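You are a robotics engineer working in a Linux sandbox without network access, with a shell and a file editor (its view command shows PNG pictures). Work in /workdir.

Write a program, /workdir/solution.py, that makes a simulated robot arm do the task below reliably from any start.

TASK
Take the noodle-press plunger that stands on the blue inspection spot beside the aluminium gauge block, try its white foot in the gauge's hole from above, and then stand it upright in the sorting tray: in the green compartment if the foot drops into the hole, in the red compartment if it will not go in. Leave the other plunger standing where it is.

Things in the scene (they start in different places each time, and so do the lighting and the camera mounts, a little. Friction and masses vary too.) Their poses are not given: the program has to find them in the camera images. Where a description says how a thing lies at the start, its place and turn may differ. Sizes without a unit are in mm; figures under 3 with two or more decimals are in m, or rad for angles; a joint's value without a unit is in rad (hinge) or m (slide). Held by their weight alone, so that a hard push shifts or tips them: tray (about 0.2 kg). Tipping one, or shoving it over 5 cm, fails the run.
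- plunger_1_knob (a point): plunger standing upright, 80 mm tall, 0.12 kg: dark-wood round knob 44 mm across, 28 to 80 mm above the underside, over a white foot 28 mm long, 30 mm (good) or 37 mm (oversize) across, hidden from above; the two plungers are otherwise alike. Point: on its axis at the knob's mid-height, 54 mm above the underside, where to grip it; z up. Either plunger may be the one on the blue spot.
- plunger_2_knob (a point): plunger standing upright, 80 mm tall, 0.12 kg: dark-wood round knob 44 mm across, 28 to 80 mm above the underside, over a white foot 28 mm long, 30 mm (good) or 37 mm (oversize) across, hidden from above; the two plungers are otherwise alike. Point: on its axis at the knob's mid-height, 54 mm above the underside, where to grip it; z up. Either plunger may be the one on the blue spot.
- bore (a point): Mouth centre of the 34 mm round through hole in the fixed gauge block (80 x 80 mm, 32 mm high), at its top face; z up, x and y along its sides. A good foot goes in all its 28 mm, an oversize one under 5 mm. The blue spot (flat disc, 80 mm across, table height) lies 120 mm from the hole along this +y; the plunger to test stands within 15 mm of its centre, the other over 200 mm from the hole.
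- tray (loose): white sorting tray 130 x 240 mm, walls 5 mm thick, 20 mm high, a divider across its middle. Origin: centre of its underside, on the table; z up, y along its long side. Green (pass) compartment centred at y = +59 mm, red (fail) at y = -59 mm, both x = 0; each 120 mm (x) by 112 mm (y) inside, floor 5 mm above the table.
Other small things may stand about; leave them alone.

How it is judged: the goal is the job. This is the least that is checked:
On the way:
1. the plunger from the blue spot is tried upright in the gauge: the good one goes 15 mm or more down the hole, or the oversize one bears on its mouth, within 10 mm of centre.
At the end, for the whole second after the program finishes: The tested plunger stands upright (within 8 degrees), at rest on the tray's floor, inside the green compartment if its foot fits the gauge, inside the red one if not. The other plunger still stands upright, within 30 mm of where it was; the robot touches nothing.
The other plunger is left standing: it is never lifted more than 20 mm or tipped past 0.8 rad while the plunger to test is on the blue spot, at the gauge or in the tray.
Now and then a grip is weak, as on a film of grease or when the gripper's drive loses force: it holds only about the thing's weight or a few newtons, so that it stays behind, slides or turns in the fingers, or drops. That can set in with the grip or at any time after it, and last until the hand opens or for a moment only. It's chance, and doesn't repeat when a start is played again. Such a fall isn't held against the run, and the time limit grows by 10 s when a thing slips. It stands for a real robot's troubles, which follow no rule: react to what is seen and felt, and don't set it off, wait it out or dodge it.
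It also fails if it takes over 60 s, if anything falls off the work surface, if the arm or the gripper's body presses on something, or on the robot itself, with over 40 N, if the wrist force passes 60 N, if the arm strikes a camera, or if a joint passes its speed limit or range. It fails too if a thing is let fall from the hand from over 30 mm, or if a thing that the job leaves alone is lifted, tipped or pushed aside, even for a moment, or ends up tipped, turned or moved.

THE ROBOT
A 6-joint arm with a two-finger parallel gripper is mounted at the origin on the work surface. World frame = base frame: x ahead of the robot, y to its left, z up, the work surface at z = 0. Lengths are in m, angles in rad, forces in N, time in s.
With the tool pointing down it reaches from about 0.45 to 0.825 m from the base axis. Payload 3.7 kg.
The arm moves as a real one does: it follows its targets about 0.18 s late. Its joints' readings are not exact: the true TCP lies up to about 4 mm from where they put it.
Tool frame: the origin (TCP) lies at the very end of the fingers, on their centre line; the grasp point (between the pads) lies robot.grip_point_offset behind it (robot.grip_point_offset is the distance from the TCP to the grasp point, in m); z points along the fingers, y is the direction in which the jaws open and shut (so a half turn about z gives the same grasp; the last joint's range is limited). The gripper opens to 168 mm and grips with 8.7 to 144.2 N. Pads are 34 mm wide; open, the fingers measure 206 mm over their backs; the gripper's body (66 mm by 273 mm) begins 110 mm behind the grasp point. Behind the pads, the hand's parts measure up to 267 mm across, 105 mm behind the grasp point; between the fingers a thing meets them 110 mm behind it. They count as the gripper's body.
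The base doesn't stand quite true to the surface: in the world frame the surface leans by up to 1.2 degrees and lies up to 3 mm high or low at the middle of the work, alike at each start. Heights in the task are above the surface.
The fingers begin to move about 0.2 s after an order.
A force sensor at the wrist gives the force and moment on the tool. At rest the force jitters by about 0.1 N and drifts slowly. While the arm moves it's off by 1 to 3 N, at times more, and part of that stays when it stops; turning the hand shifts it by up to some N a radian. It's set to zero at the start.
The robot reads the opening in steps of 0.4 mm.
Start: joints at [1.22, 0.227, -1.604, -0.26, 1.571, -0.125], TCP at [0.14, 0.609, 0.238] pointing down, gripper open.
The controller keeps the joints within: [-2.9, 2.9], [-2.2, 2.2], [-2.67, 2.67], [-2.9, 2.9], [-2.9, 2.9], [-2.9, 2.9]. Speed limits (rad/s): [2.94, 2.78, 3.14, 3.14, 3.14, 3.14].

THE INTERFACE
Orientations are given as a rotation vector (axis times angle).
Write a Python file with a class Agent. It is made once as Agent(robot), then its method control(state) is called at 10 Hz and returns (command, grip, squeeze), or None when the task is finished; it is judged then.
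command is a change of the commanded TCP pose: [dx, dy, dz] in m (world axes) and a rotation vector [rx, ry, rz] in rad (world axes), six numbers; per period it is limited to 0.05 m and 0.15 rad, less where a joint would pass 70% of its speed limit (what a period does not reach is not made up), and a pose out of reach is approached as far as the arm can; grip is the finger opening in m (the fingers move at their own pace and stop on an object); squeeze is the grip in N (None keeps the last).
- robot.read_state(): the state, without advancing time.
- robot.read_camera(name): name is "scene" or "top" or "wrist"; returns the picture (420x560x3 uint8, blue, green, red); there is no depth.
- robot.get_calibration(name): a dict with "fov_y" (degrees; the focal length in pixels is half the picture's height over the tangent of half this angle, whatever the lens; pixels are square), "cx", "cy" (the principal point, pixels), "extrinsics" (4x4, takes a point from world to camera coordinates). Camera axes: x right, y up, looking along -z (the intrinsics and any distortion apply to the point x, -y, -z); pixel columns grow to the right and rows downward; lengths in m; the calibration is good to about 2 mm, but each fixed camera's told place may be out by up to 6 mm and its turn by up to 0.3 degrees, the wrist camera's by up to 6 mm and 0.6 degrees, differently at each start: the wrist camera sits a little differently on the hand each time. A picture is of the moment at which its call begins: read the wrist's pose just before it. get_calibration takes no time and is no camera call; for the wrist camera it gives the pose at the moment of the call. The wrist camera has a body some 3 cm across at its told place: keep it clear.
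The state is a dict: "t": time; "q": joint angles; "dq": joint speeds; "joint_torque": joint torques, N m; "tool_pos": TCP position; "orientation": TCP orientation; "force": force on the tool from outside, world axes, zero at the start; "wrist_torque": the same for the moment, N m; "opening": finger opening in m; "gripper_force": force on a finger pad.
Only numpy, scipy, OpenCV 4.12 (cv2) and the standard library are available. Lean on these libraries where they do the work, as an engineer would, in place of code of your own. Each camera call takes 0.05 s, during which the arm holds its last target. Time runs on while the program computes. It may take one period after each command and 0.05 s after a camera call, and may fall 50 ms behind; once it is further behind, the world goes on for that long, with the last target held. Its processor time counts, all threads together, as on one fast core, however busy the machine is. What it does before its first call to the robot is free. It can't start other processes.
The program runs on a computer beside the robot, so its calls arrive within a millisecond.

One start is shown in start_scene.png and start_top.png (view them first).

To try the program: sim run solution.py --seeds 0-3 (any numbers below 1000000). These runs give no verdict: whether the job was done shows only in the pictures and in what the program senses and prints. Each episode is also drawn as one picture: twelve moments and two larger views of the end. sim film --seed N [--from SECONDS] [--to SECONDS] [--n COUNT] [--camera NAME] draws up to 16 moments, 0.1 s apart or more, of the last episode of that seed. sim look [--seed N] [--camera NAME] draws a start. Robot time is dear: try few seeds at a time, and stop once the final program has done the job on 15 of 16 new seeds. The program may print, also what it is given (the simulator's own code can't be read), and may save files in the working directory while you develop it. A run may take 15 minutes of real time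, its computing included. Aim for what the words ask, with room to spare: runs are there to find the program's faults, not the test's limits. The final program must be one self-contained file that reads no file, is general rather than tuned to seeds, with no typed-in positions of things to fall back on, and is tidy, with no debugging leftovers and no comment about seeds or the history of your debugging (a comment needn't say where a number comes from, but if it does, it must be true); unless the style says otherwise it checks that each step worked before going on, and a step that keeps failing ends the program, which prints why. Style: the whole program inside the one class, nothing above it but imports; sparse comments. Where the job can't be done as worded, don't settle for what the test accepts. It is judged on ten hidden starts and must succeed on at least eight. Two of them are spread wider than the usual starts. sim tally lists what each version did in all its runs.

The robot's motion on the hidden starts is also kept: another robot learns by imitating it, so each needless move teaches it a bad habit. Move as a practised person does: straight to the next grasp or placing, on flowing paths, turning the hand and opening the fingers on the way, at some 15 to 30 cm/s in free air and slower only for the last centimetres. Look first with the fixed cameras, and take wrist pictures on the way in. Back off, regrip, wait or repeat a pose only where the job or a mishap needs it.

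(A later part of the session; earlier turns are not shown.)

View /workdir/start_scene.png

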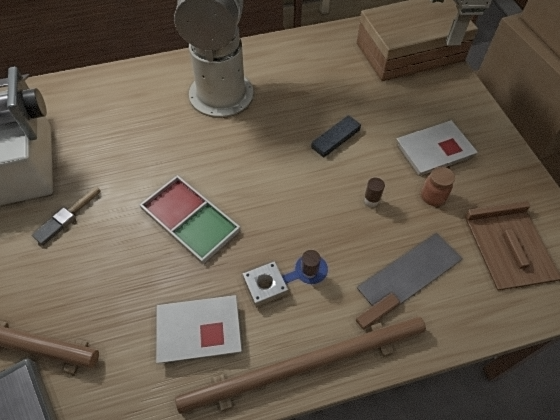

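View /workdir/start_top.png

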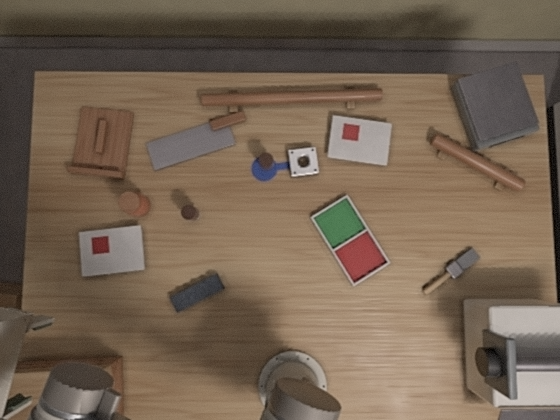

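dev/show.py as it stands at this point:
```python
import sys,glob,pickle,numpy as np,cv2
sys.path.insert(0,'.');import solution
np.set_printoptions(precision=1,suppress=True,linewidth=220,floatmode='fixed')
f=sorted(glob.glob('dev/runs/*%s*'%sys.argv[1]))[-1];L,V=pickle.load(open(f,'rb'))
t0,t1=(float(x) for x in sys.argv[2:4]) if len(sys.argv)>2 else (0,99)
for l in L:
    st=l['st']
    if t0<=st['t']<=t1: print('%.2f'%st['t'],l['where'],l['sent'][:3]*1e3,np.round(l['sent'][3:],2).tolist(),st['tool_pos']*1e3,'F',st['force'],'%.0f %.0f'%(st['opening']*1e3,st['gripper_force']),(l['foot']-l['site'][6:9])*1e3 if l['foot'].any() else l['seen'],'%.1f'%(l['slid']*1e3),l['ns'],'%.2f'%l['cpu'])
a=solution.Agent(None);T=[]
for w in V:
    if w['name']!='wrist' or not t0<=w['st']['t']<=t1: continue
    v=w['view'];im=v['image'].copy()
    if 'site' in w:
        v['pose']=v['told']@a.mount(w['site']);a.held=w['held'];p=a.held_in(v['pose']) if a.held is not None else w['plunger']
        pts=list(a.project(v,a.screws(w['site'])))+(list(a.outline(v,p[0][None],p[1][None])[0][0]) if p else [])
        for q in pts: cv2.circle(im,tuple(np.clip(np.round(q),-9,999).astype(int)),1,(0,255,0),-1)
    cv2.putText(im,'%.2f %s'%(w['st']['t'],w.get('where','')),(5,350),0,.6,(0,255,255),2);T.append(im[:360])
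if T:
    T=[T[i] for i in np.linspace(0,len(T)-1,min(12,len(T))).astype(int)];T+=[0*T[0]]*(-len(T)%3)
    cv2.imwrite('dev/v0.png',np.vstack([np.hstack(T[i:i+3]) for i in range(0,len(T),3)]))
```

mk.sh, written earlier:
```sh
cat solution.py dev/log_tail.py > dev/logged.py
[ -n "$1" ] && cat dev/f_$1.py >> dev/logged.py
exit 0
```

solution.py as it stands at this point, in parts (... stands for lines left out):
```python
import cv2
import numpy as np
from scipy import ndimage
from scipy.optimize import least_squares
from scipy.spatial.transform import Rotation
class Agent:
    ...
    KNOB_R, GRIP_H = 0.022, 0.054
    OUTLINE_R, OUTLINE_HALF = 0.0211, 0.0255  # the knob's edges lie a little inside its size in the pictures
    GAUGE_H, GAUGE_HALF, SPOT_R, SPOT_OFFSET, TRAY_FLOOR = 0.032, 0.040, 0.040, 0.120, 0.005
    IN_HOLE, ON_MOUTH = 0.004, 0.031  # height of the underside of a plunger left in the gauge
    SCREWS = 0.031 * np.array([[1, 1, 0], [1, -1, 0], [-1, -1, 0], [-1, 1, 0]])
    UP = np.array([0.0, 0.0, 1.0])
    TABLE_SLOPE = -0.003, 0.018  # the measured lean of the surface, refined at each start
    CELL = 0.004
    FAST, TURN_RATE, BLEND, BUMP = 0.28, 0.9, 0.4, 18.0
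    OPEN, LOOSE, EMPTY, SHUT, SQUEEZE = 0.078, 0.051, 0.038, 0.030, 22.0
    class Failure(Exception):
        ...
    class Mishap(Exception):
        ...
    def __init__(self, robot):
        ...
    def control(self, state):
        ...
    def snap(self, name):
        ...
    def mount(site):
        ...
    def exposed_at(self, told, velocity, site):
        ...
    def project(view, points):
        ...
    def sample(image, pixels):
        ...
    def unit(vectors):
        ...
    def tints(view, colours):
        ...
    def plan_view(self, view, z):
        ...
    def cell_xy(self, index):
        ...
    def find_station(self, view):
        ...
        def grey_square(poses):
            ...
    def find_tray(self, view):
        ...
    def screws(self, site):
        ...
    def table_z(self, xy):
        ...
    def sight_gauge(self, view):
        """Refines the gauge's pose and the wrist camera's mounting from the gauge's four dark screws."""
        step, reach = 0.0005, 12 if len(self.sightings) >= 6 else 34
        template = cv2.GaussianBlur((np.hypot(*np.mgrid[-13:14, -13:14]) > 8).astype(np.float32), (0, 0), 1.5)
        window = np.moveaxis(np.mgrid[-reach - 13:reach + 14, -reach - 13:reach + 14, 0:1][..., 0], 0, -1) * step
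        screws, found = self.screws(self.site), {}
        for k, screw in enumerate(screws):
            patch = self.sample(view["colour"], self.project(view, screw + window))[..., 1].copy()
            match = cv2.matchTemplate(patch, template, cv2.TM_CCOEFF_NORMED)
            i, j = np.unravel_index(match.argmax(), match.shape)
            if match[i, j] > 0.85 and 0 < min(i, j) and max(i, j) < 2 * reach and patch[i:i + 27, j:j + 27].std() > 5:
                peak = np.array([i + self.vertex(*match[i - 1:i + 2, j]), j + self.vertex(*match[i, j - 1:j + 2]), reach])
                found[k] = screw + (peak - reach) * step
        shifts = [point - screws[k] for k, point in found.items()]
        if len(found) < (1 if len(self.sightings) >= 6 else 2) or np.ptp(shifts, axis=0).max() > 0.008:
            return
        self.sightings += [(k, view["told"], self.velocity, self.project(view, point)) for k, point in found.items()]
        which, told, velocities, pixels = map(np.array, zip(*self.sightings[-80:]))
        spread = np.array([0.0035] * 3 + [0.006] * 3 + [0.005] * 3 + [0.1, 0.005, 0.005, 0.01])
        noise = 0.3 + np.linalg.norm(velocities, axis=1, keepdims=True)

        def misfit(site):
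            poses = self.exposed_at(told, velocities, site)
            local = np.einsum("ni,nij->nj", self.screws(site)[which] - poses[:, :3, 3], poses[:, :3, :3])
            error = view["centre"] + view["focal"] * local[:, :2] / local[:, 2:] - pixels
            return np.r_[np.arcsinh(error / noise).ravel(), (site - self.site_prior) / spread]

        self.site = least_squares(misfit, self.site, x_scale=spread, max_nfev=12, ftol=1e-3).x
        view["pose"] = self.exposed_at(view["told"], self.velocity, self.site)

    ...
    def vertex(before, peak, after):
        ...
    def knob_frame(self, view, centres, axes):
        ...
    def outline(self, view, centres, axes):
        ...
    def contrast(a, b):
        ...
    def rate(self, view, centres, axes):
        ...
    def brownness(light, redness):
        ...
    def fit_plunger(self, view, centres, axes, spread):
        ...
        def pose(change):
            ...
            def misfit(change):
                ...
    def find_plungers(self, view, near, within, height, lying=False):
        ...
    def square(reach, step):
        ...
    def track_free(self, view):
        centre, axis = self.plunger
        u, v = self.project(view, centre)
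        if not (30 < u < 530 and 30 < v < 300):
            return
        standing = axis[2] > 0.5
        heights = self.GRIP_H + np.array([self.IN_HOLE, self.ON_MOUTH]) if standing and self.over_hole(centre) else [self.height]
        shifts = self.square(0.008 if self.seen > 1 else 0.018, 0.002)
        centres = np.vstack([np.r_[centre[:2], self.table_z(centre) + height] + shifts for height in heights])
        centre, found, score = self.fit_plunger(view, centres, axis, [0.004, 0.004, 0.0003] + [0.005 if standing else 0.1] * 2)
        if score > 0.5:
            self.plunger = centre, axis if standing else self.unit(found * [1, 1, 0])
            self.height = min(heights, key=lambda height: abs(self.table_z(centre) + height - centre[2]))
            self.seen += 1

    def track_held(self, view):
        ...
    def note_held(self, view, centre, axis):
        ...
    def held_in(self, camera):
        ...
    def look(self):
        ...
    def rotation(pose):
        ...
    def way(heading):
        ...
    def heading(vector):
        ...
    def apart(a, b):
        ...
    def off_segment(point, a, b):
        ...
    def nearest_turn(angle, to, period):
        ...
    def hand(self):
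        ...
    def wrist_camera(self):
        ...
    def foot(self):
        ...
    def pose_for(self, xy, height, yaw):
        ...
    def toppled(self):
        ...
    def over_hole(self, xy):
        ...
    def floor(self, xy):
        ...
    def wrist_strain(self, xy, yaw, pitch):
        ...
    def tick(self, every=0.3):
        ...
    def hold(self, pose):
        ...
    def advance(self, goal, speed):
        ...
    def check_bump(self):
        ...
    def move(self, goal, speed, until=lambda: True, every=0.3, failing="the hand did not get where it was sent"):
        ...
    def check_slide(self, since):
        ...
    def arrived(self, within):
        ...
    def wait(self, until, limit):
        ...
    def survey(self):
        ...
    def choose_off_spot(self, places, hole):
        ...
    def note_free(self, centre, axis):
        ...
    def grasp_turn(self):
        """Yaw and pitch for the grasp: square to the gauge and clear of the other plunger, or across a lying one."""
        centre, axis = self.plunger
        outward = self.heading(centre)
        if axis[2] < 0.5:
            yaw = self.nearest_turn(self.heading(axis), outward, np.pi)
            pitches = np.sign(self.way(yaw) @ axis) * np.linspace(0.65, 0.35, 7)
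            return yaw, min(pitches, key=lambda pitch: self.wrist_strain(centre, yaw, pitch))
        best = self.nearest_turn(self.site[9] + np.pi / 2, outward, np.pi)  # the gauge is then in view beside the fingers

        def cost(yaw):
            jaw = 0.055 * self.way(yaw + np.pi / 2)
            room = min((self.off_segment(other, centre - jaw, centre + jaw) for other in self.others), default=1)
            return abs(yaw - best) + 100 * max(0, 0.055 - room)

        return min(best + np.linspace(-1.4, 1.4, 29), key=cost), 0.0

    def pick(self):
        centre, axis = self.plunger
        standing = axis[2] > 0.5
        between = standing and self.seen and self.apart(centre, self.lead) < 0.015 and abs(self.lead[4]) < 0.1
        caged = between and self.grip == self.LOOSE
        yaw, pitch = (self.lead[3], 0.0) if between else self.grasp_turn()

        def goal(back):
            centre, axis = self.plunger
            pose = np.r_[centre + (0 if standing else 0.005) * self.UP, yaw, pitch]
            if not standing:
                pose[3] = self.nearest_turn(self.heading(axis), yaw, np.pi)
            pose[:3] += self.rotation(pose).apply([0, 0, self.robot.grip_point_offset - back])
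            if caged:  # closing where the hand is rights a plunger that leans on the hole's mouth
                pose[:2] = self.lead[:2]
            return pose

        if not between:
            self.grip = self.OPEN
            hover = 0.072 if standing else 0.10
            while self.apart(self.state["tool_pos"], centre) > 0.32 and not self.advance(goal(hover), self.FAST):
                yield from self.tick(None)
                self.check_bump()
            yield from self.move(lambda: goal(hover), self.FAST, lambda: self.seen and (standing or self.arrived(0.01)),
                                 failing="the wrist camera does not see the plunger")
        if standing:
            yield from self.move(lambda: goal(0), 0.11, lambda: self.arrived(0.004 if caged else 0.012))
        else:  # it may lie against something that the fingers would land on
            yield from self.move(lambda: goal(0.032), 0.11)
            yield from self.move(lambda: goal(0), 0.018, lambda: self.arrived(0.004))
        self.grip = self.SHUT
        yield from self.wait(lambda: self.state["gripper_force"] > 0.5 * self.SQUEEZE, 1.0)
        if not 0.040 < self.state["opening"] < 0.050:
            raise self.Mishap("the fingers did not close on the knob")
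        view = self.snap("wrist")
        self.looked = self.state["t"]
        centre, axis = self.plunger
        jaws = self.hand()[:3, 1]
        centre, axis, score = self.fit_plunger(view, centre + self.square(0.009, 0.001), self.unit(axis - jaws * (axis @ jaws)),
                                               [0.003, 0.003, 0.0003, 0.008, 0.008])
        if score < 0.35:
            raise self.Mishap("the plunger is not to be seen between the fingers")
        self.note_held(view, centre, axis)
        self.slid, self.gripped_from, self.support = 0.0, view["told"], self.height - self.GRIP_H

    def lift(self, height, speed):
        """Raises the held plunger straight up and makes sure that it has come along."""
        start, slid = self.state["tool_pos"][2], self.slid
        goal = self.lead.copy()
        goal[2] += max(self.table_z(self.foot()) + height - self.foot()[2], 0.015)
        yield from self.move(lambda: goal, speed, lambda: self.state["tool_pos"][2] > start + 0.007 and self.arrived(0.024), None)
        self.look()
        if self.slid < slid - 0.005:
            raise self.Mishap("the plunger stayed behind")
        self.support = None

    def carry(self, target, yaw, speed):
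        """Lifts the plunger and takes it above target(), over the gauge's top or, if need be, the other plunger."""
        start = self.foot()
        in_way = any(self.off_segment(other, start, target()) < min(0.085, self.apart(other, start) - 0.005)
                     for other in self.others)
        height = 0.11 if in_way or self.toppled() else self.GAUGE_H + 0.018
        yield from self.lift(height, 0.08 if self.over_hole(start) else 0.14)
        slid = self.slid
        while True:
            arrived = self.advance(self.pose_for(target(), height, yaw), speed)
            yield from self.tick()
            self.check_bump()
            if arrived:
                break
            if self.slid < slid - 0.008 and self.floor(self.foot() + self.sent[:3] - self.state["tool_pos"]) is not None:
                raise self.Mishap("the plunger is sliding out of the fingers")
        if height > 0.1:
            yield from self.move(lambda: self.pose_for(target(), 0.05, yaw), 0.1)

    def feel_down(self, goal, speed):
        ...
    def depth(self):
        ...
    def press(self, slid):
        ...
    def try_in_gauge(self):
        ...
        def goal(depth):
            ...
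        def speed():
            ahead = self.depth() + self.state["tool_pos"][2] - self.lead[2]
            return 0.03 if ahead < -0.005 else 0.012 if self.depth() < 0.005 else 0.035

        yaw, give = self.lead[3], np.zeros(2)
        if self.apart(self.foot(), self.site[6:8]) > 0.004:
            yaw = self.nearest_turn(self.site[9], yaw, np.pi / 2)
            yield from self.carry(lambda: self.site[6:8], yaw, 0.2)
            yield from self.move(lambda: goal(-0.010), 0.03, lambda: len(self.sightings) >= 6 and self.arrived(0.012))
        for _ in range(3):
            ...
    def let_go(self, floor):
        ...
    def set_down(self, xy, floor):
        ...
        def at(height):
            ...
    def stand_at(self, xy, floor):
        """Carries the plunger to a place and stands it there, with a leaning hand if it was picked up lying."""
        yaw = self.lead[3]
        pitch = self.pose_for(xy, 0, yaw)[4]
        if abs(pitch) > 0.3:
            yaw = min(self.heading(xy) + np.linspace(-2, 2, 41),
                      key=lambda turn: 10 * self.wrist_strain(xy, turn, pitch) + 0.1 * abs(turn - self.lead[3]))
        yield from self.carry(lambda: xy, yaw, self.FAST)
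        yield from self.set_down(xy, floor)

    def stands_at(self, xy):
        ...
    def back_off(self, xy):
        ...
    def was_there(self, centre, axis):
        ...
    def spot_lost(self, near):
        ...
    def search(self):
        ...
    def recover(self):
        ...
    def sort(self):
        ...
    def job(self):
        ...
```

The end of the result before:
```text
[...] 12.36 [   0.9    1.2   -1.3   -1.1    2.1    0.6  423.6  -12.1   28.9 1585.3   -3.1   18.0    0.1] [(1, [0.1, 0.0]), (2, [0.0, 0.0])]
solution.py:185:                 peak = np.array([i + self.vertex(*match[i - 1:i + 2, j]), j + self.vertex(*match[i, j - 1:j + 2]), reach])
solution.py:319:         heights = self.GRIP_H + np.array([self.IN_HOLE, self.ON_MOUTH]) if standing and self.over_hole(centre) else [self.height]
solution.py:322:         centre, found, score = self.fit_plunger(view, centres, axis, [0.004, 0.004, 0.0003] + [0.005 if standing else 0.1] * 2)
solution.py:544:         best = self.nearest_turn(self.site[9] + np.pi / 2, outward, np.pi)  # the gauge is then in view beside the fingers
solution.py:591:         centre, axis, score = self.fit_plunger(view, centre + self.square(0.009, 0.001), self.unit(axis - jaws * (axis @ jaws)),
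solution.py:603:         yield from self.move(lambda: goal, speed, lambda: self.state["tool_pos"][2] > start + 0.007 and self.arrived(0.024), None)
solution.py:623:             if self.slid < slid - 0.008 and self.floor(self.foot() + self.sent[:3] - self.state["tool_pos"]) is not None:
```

```bash
cd /workdir; python3 - <<'E'
exec(open('dev/ed.py').read())
rep('''                peak = np.array([i + self.vertex(*match[i - 1:i + 2, j]), j + self.vertex(*match[i, j - 1:j + 2]), reach])
                found[k] = screw + (peak - reach) * step
''','''                fine = self.vertex(*match[i - 1:i + 2, j]), self.vertex(*match[i, j - 1:j + 2]), 0
                found[k] = screw + np.add([i - reach, j - reach, 0], fine) * step
''')
rep('''        heights = self.GRIP_H + np.array([self.IN_HOLE, self.ON_MOUTH]) if standing and self.over_hole(centre) else [self.height]
''','''        heights = [self.height]
        if standing and self.over_hole(centre):
            heights = [self.GRIP_H + self.IN_HOLE, self.GRIP_H + self.ON_MOUTH]
''')
rep('''        centre, found, score = self.fit_plunger(view, centres, axis, [0.004, 0.004, 0.0003] + [0.005 if standing else 0.1] * 2)
''','''        lean = 0.005 if standing else 0.1
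        centre, found, score = self.fit_plunger(view, centres, axis, [0.004, 0.004, 0.0003, lean, lean])
''')
rep("  # the gauge is then in view beside the fingers","  # keeps the gauge in the camera's view")
rep('''        centre, axis, score = self.fit_plunger(view, centre + self.square(0.009, 0.001), self.unit(axis - jaws * (axis @ jaws)),
                                               [0.003, 0.003, 0.0003, 0.008, 0.008])
''','''        centres, axis = centre + self.square(0.009, 0.001), self.unit(axis - jaws * (axis @ jaws))
        centre, axis, score = self.fit_plunger(view, centres, axis, [0.003, 0.003, 0.0003, 0.008, 0.008])
''')
rep('''speed, lambda: self.state["tool_pos"][2] > start + 0.007 and self.arrived(0.024), None)''','''speed,
                             lambda: self.state["tool_pos"][2] > start + 0.007 and self.arrived(0.024), None)''')
rep('''            if self.slid < slid - 0.008 and self.floor(self.foot() + self.sent[:3] - self.state["tool_pos"]) is not None:
''','''            stop = self.foot() + self.sent[:3] - self.state["tool_pos"]
            if self.slid < slid - 0.008 and self.floor(stop) is not None:
''')
rep('''lambda: len(self.sightings) >= 6 and self.arrived(0.012))
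''','''lambda: len(self.sightings) >= 6 and self.arrived(0.012),
                                 failing="the wrist camera does not see the gauge")
''')
rep('''    def carry(self, target, yaw, speed):
        """Lifts the plunger and takes it above target()''','''    def carry(self, target, yaw, speed):
        """Lifts the plunger and takes it above target''')
rep("self.off_segment(other, start, target())","self.off_segment(other, start, target)")
rep("self.pose_for(target(), height, yaw)","self.pose_for(target, height, yaw)")
rep("self.pose_for(target(), 0.05, yaw)","self.pose_for(target, 0.05, yaw)")
rep("self.carry(lambda: self.site[6:8], yaw","self.carry(self.site[6:8], yaw")
rep("self.carry(lambda: xy, yaw","self.carry(xy, yaw")
save()
E
sed -i 's/>0.004: n=1/>0.03: n=1/' dev/f_drop3.py; sed -i 's/s.site\[10:\]/s.site[10:]/' dev/log_tail.py; sh dev/mk.sh drop3; sim run dev/logged.py --seeds 2 & sim run dev/logged.py --seeds 37; wait
```

```text
seed 37: ran (36.01 s, 0.56 s of it while the program computed)
  peaks (forces smoothed over 0.04 s; joint_speed as a share of its limit): {'wrist_N': 24.1, 'joint_speed': 0.38}
  printed:
    No plunger stands on the blue spot: taking the one nearest the gauge, 160 mm from the spot's centre.
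    Mishap: the plunger is sliding out of the fingers
    Mishap: the plunger left the fingers
    Mishap: the fingers did not close on the knob
    The foot is oversize: the plunger stands in the red compartment.
    216930_23316 depth -0.0 off [ 2.2 -0.2] Fmax [ 2.6  3.  16.6] slope [-4. 20.  0.] mount [ 2. -1. -3. -4. -2.  2.]
    set down at 6.2 slid 0.0 cpu 0.49
seed 37 drawn, picture: /workdir/pics/film_22_37.png
1 run
seed 2: stopped at 58.01 s: the program stopped with an error, or used up its computing time (58.01 s, 1.71 s of it while the program computed)
  peaks (forces smoothed over 0.04 s; joint_speed as a share of its limit): {'wrist_N': 23.61, 'joint_speed': 0.61}
  printed:
    Traceback (most recent call last):
      File "/workdir/dev/logged.py", line 868, in control
        if o is not None and np.linalg.norm(st['force'])>40 or st['t']>58: pickle.dump((s.L,s.V),open('/workdir/dev/runs/%s.pkl'%s.tag,'wb'))
                                                                           ~~~~~~~~~~~^^^^^^^^^^^^^^^^^^^^^^^^^^^^^^^^^^^^^^^^^^^^^^^^^^^^^^^
    OSError: [Errno 27] File too large
    No plunger stands on the blue spot: taking the one nearest the gauge, 145 mm from the spot's centre.
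    Mishap: the plunger left the fingers
    Mishap: the plunger is sliding out of the fingers
    Mishap: the hand did not get where it was sent
    Mishap: the hand did not get where it was sent
    Mishap: the hand did not get where it was sent
seed 2 drawn, picture: /workdir/pics/film_23_2.png
1 run
```

```bash
cd /workdir; ls -laS dev/runs | head -4; python3 dev/show.py 23316 5 28 | awk 'NR%4==0' | cut -c1-170
```

View /workdir/pics/film_23_2.png

View /workdir/dev/v0.png

```text
total 472588
-rw-r--r-- 1 agent agent 67108864 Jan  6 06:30 216930_23319.pkl
-rw-r--r-- 1 agent agent 56093391 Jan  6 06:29 216930_23316.pkl
-rw-r--r-- 1 agent agent 34789321 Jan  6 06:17 216196_27130.pkl
5.47 sort/try_in_gauge/carry [590.4  16.9  91.1] [0.25, 0.0] [574.7  70.3  92.6] F [ 1.4  1.9 -0.6] 47 0 [-51.3 176.9  21.1] 0.0 8 0.00
5.92 recover/let_go/wait [596.1  -2.2  90.9] [0.25, 0.0] [595.3  -0.6  90.9] F [ 1.0  0.8 -1.2] 34 0 0 -29.1 12 0.00
6.33 recover/wait [596.1  -2.2  90.9] [0.25, 0.0] [596.3  -1.0  91.8] F [ 1.0  1.0 -0.2] 55 0 0 -29.1 12 0.00
6.78 sort/pick/move [606.7 -14.0 103.2] [0.25, 0.0] [597.3  -3.1  92.8] F [-0.2  2.2 -0.6] 78 0 1 -29.1 15 0.00
7.22 sort/pick/move [612.6 -21.4  67.3] [0.24, 0.0] [611.3 -18.3  98.8] F [0.7 1.3 0.6] 78 0 2 -29.1 20 0.04
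7.72 sort/pick/move [613.8 -23.4  39.0] [0.24, 0.0] [612.5 -21.9  50.9] F [ 0.5  0.6 -1.2] 78 0 2 -29.1 22 0.00
8.12 sort/pick/wait [613.8 -23.4  38.6] [0.24, 0.0] [614.1 -23.0  39.9] F [ 1.5  1.3 -0.1] 68 0 2 -29.1 22 0.00
8.53 sort/pick/wait [613.8 -23.4  38.6] [0.24, 0.0] [614.0 -23.0  39.3] F [ 0.9  1.0 -0.1] 30 0 2 -29.1 22 0.00
8.93 recover/search/move [613.8 -23.4  47.0] [0.24, 0.0] [614.0 -23.0  39.2] F [ 1.1  0.8 -0.2] 30 0 2 -29.1 22 0.00
9.32 recover/search/move [613.8 -23.4  98.6] [0.24, 0.0] [613.6 -23.0  61.7] F [-0.6  0.3 -0.3] 70 0 2 -29.1 22 0.00
9.72 recover/search/move [613.8 -23.4 151.4] [0.24, 0.0] [614.6 -23.1 117.4] F [0.7 1.2 0.0] 78 0 2 -29.1 22 0.00
10.12 recover/search/move [613.8 -23.4 180.0] [0.24, 0.0] [614.7 -23.1 167.6] F [0.7 1.3 0.3] 134 0 2 -29.1 22 0.00
11.04 sort/pick/move [612.6 -22.1 176.5] [0.17, -0.02] [613.9 -23.0 180.5] F [ 1.0  0.7 -1.0] 150 0 1 -29.1 26 0.04
11.54 sort/pick/move [606.5 -15.3 159.2] [-0.18, -0.14] [611.1 -20.0 171.5] F [ 1.3 -0.6 -0.2] 94 0 2 -29.1 30 0.00
11.99 sort/pick/move [599.9  -8.3 140.6] [-0.57, -0.27] [605.7 -13.8 155.0] F [ 2.3 -0.0  0.8] 78 0 3 -29.1 34 0.00
12.44 sort/pick/move [592.3  -0.3 120.1] [-1.0, -0.41] [597.7  -5.9 134.7] F [1.6 0.2 0.0] 78 0 5 -29.1 34 0.02
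12.94 sort/pick/move [585.7   6.1 103.1] [-1.35, -0.52] [589.2   3.0 113.1] F [1.6 1.4 0.0] 78 0 6 -29.1 34 0.00
13.39 sort/pick/move [585.3  -1.3  84.6] [-1.44, -0.55] [585.3   6.7 100.0] F [3.7 0.6 0.1] 78 0 7 -29.1 34 0.00
13.84 sort/pick/move [588.5 -25.6  44.7] [-1.44, -0.55] [587.6 -10.7  69.4] F [ 1.3 -0.1 -0.7] 78 0 9 -29.1 34 0.03
14.34 sort/pick/move [589.4 -31.5  35.1] [-1.44, -0.55] [588.8 -28.1  40.1] F [ 2.9 -0.6 -0.2] 78 0 10 -29.1 34 0.00
14.79 sort/pick/move [590.0 -35.6  28.2] [-1.44, -0.55] [589.3 -32.6  32.9] F [ 2.9 -0.6  0.0] 78 0 11 -29.1 34 0.00
15.24 sort/pick/move [590.8 -40.2  20.5] [-1.44, -0.55] [590.5 -36.9  26.1] F [ 2.1 -0.5 -0.5] 78 0 13 -29.1 34 0.03
15.74 sort/pick/move [591.4 -43.6  14.6] [-1.45, -0.55] [591.1 -41.4  18.2] F [ 2.8 -0.0 -0.3] 78 0 14 -29.1 34 0.00
16.14 sort/pick/wait [591.5 -44.0  13.9] [-1.45, -0.55] [591.6 -43.5  14.7] F [ 2.6 -0.1 -0.0] 68 0 14 -29.1 34 0.00
16.59 sort/stand_at/carry/lift/move [591.5 -44.0  35.7] [-1.45, -0.55] [591.3 -43.4  15.0] F [ 2.9  0.3 -2.5] 43 22 [-24.7  13.8  -8.0] 0.0 34 0.00
16.99 sort/stand_at/carry/lift/move [591.5 -44.0  86.9] [-1.45, -0.55] [592.6 -43.4  55.7] F [ 3.0 -0.1 -2.0] 43 22 [-23.4  13.9  32.7] 0.0 34 0.00
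17.44 sort/stand_at/carry [592.4 -38.9 105.6] [-1.45, -0.41] [591.5 -42.4  96.2] F [ 3.1  0.0 -2.1] 43 22 [-24.5  14.8  72.6] 0.0 34 0.00
17.89 sort/stand_at/carry [595.2 -22.3 121.7] [-1.46, 0.03] [592.6 -32.4 109.5] F [ 2.8 -0.9 -1.6] 43 22 [-23.6  26.0  72.0] 0.0 41 0.03
18.39 sort/stand_at/carry [597.8  -7.3 136.1] [-1.47, 0.44] [595.8 -18.1 127.0] F [ 2.6 -1.0 -1.2] 43 22 [-21.8  49.1  70.1] 0.0 41 0.00
18.84 sort/stand_at/carry [600.4   7.6 150.6] [-1.48, 0.84] [597.7  -0.7 142.0] F [ 1.9  0.3 -0.3] 43 22 [-21.7  81.5  71.8] 0.0 41 0.00
19.29 sort/stand_at/carry/move [601.6  14.1 127.0] [-1.48, 1.02] [601.2  10.6 148.9] F [ 2.6 -0.3 -1.1] 43 22 [-20.0 109.4  72.9] 0.0 41 0.03
19.79 sort/stand_at/set_down/move [601.6  14.1  90.0] [-1.48, 1.02] [601.4  14.8 112.3] F [ 2.9  0.2 -1.8] 43 22 [-20.1 117.2  35.8] 0.0 41 0.00
20.24 sort/stand_at/set_down/move [601.6  14.1  58.3] [-1.48, 1.02] [602.3  14.3  78.2] F [ 3.5 -0.6 -1.3] 43 22 [-19.0 116.7   1.7] 0.0 41 0.00
20.69 sort/stand_at/set_down/feel_down [601.6  14.1  50.4] [-1.48, 1.02] [601.9  14.5  55.1] F [ 2.7 -0.8 -2.3] 43 22 [-19.6 117.0 -21.4] 0.0 41 0.03
21.19 sort/stand_at/set_down/feel_down [601.6  14.1  45.0] [-1.48, 1.02] [601.7  14.6  48.9] F [ 2.3 -0.3 -1.6] 43 22 [-19.7 117.1 -27.6] 0.0 41 0.00
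21.64 sort/stand_at/set_down/feel_down [601.6  14.1  39.6] [-1.48, 1.02] [601.8  14.5  43.5] F [ 2.3 -0.3 -1.9] 43 22 [-19.6 117.0 -33.0] 0.0 41 0.00
22.09 sort/stand_at/set_down/let_go/wait [601.6  14.1  38.6] [-1.48, 1.02] [601.8  14.6  38.6] F [ 2.7 -0.5 -1.7] 43 22 0 0.0 41 0.02
22.54 sort/back_off/move [602.2   6.6  43.2] [-1.48, 1.02] [601.4  14.7  38.6] F [ 2.9 -0.0 -0.1] 68 0 0 0.0 41 0.00
22.94 sort/back_off/move [605.9 -34.7  68.5] [-1.48, 1.02] [604.0  -6.3  52.7] F [ 1.7 -0.3 -1.2] 78 0 0 0.0 41 0.00
23.39 sort/pick/move [606.7 -43.0  76.5] [-1.42, 0.98] [607.1 -43.0  74.1] F [ 2.4 -1.1 -0.8] 78 0 1 0.0 41 0.00
23.84 sort/pick/move [606.4 -31.1  83.4] [-1.1, 0.79] [605.9 -39.1  78.7] F [ 1.9 -1.3 -0.9] 78 0 1 0.0 41 0.00
24.29 sort/pick/move [606.3 -17.3  91.7] [-0.71, 0.56] [605.6 -24.7  85.1] F [2.7 0.3 0.1] 78 0 2 0.0 41 0.04
24.79 sort/pick/move [609.1  -9.6  99.2] [-0.36, 0.36] [607.5 -11.8  95.2] F [ 2.9  0.8 -0.9] 78 0 3 0.0 41 0.00
25.24 sort/pick/move [615.2  -2.5 106.4] [-0.01, 0.15] [612.9  -6.5 101.8] F [ 1.5  2.0 -0.6] 78 0 4 0.0 45 0.00
25.69 sort/pick/move [614.9  12.1  94.4] [0.24, 0.0] [616.9   4.7 108.2] F [-0.1  2.0  0.9] 78 0 6 0.0 52 0.04
26.19 sort/pick/move [612.8  15.1  49.8] [0.24, 0.0] [615.3  13.5  77.9] F [ 0.8  0.6 -0.6] 78 0 7 0.0 55 0.00
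26.64 sort/pick/wait [611.7  17.2  39.9] [0.24, 0.0] [612.4  16.6  43.8] F [ 1.6  0.2 -0.4] 78 0 8 0.0 58 0.00
27.04 sort/try_in_gauge/carry/lift/move [611.9  17.5  42.3] [0.24, 0.0] [612.3  17.8  41.1] F [0.2 0.2 3.1] 43 22 [-10.4 128.0 -29.5] 0.0 58 0.04
27.49 sort/try_in_gauge/carry/lift/move [611.9  17.5  81.6] [0.24, 0.0] [610.8  18.1  54.7] F [ 1.5  0.0 -2.0] 43 22 [-12.1 128.3 -16.0] 0.0 58 0.00
27.94 sort/try_in_gauge/carry [616.9 -42.3  89.3] [0.24, 0.0] [613.0   9.2  87.7] F [ 1.6  2.8 -1.1] 43 22 [ -9.7 119.5  17.2] 0.0 64 0.03
```

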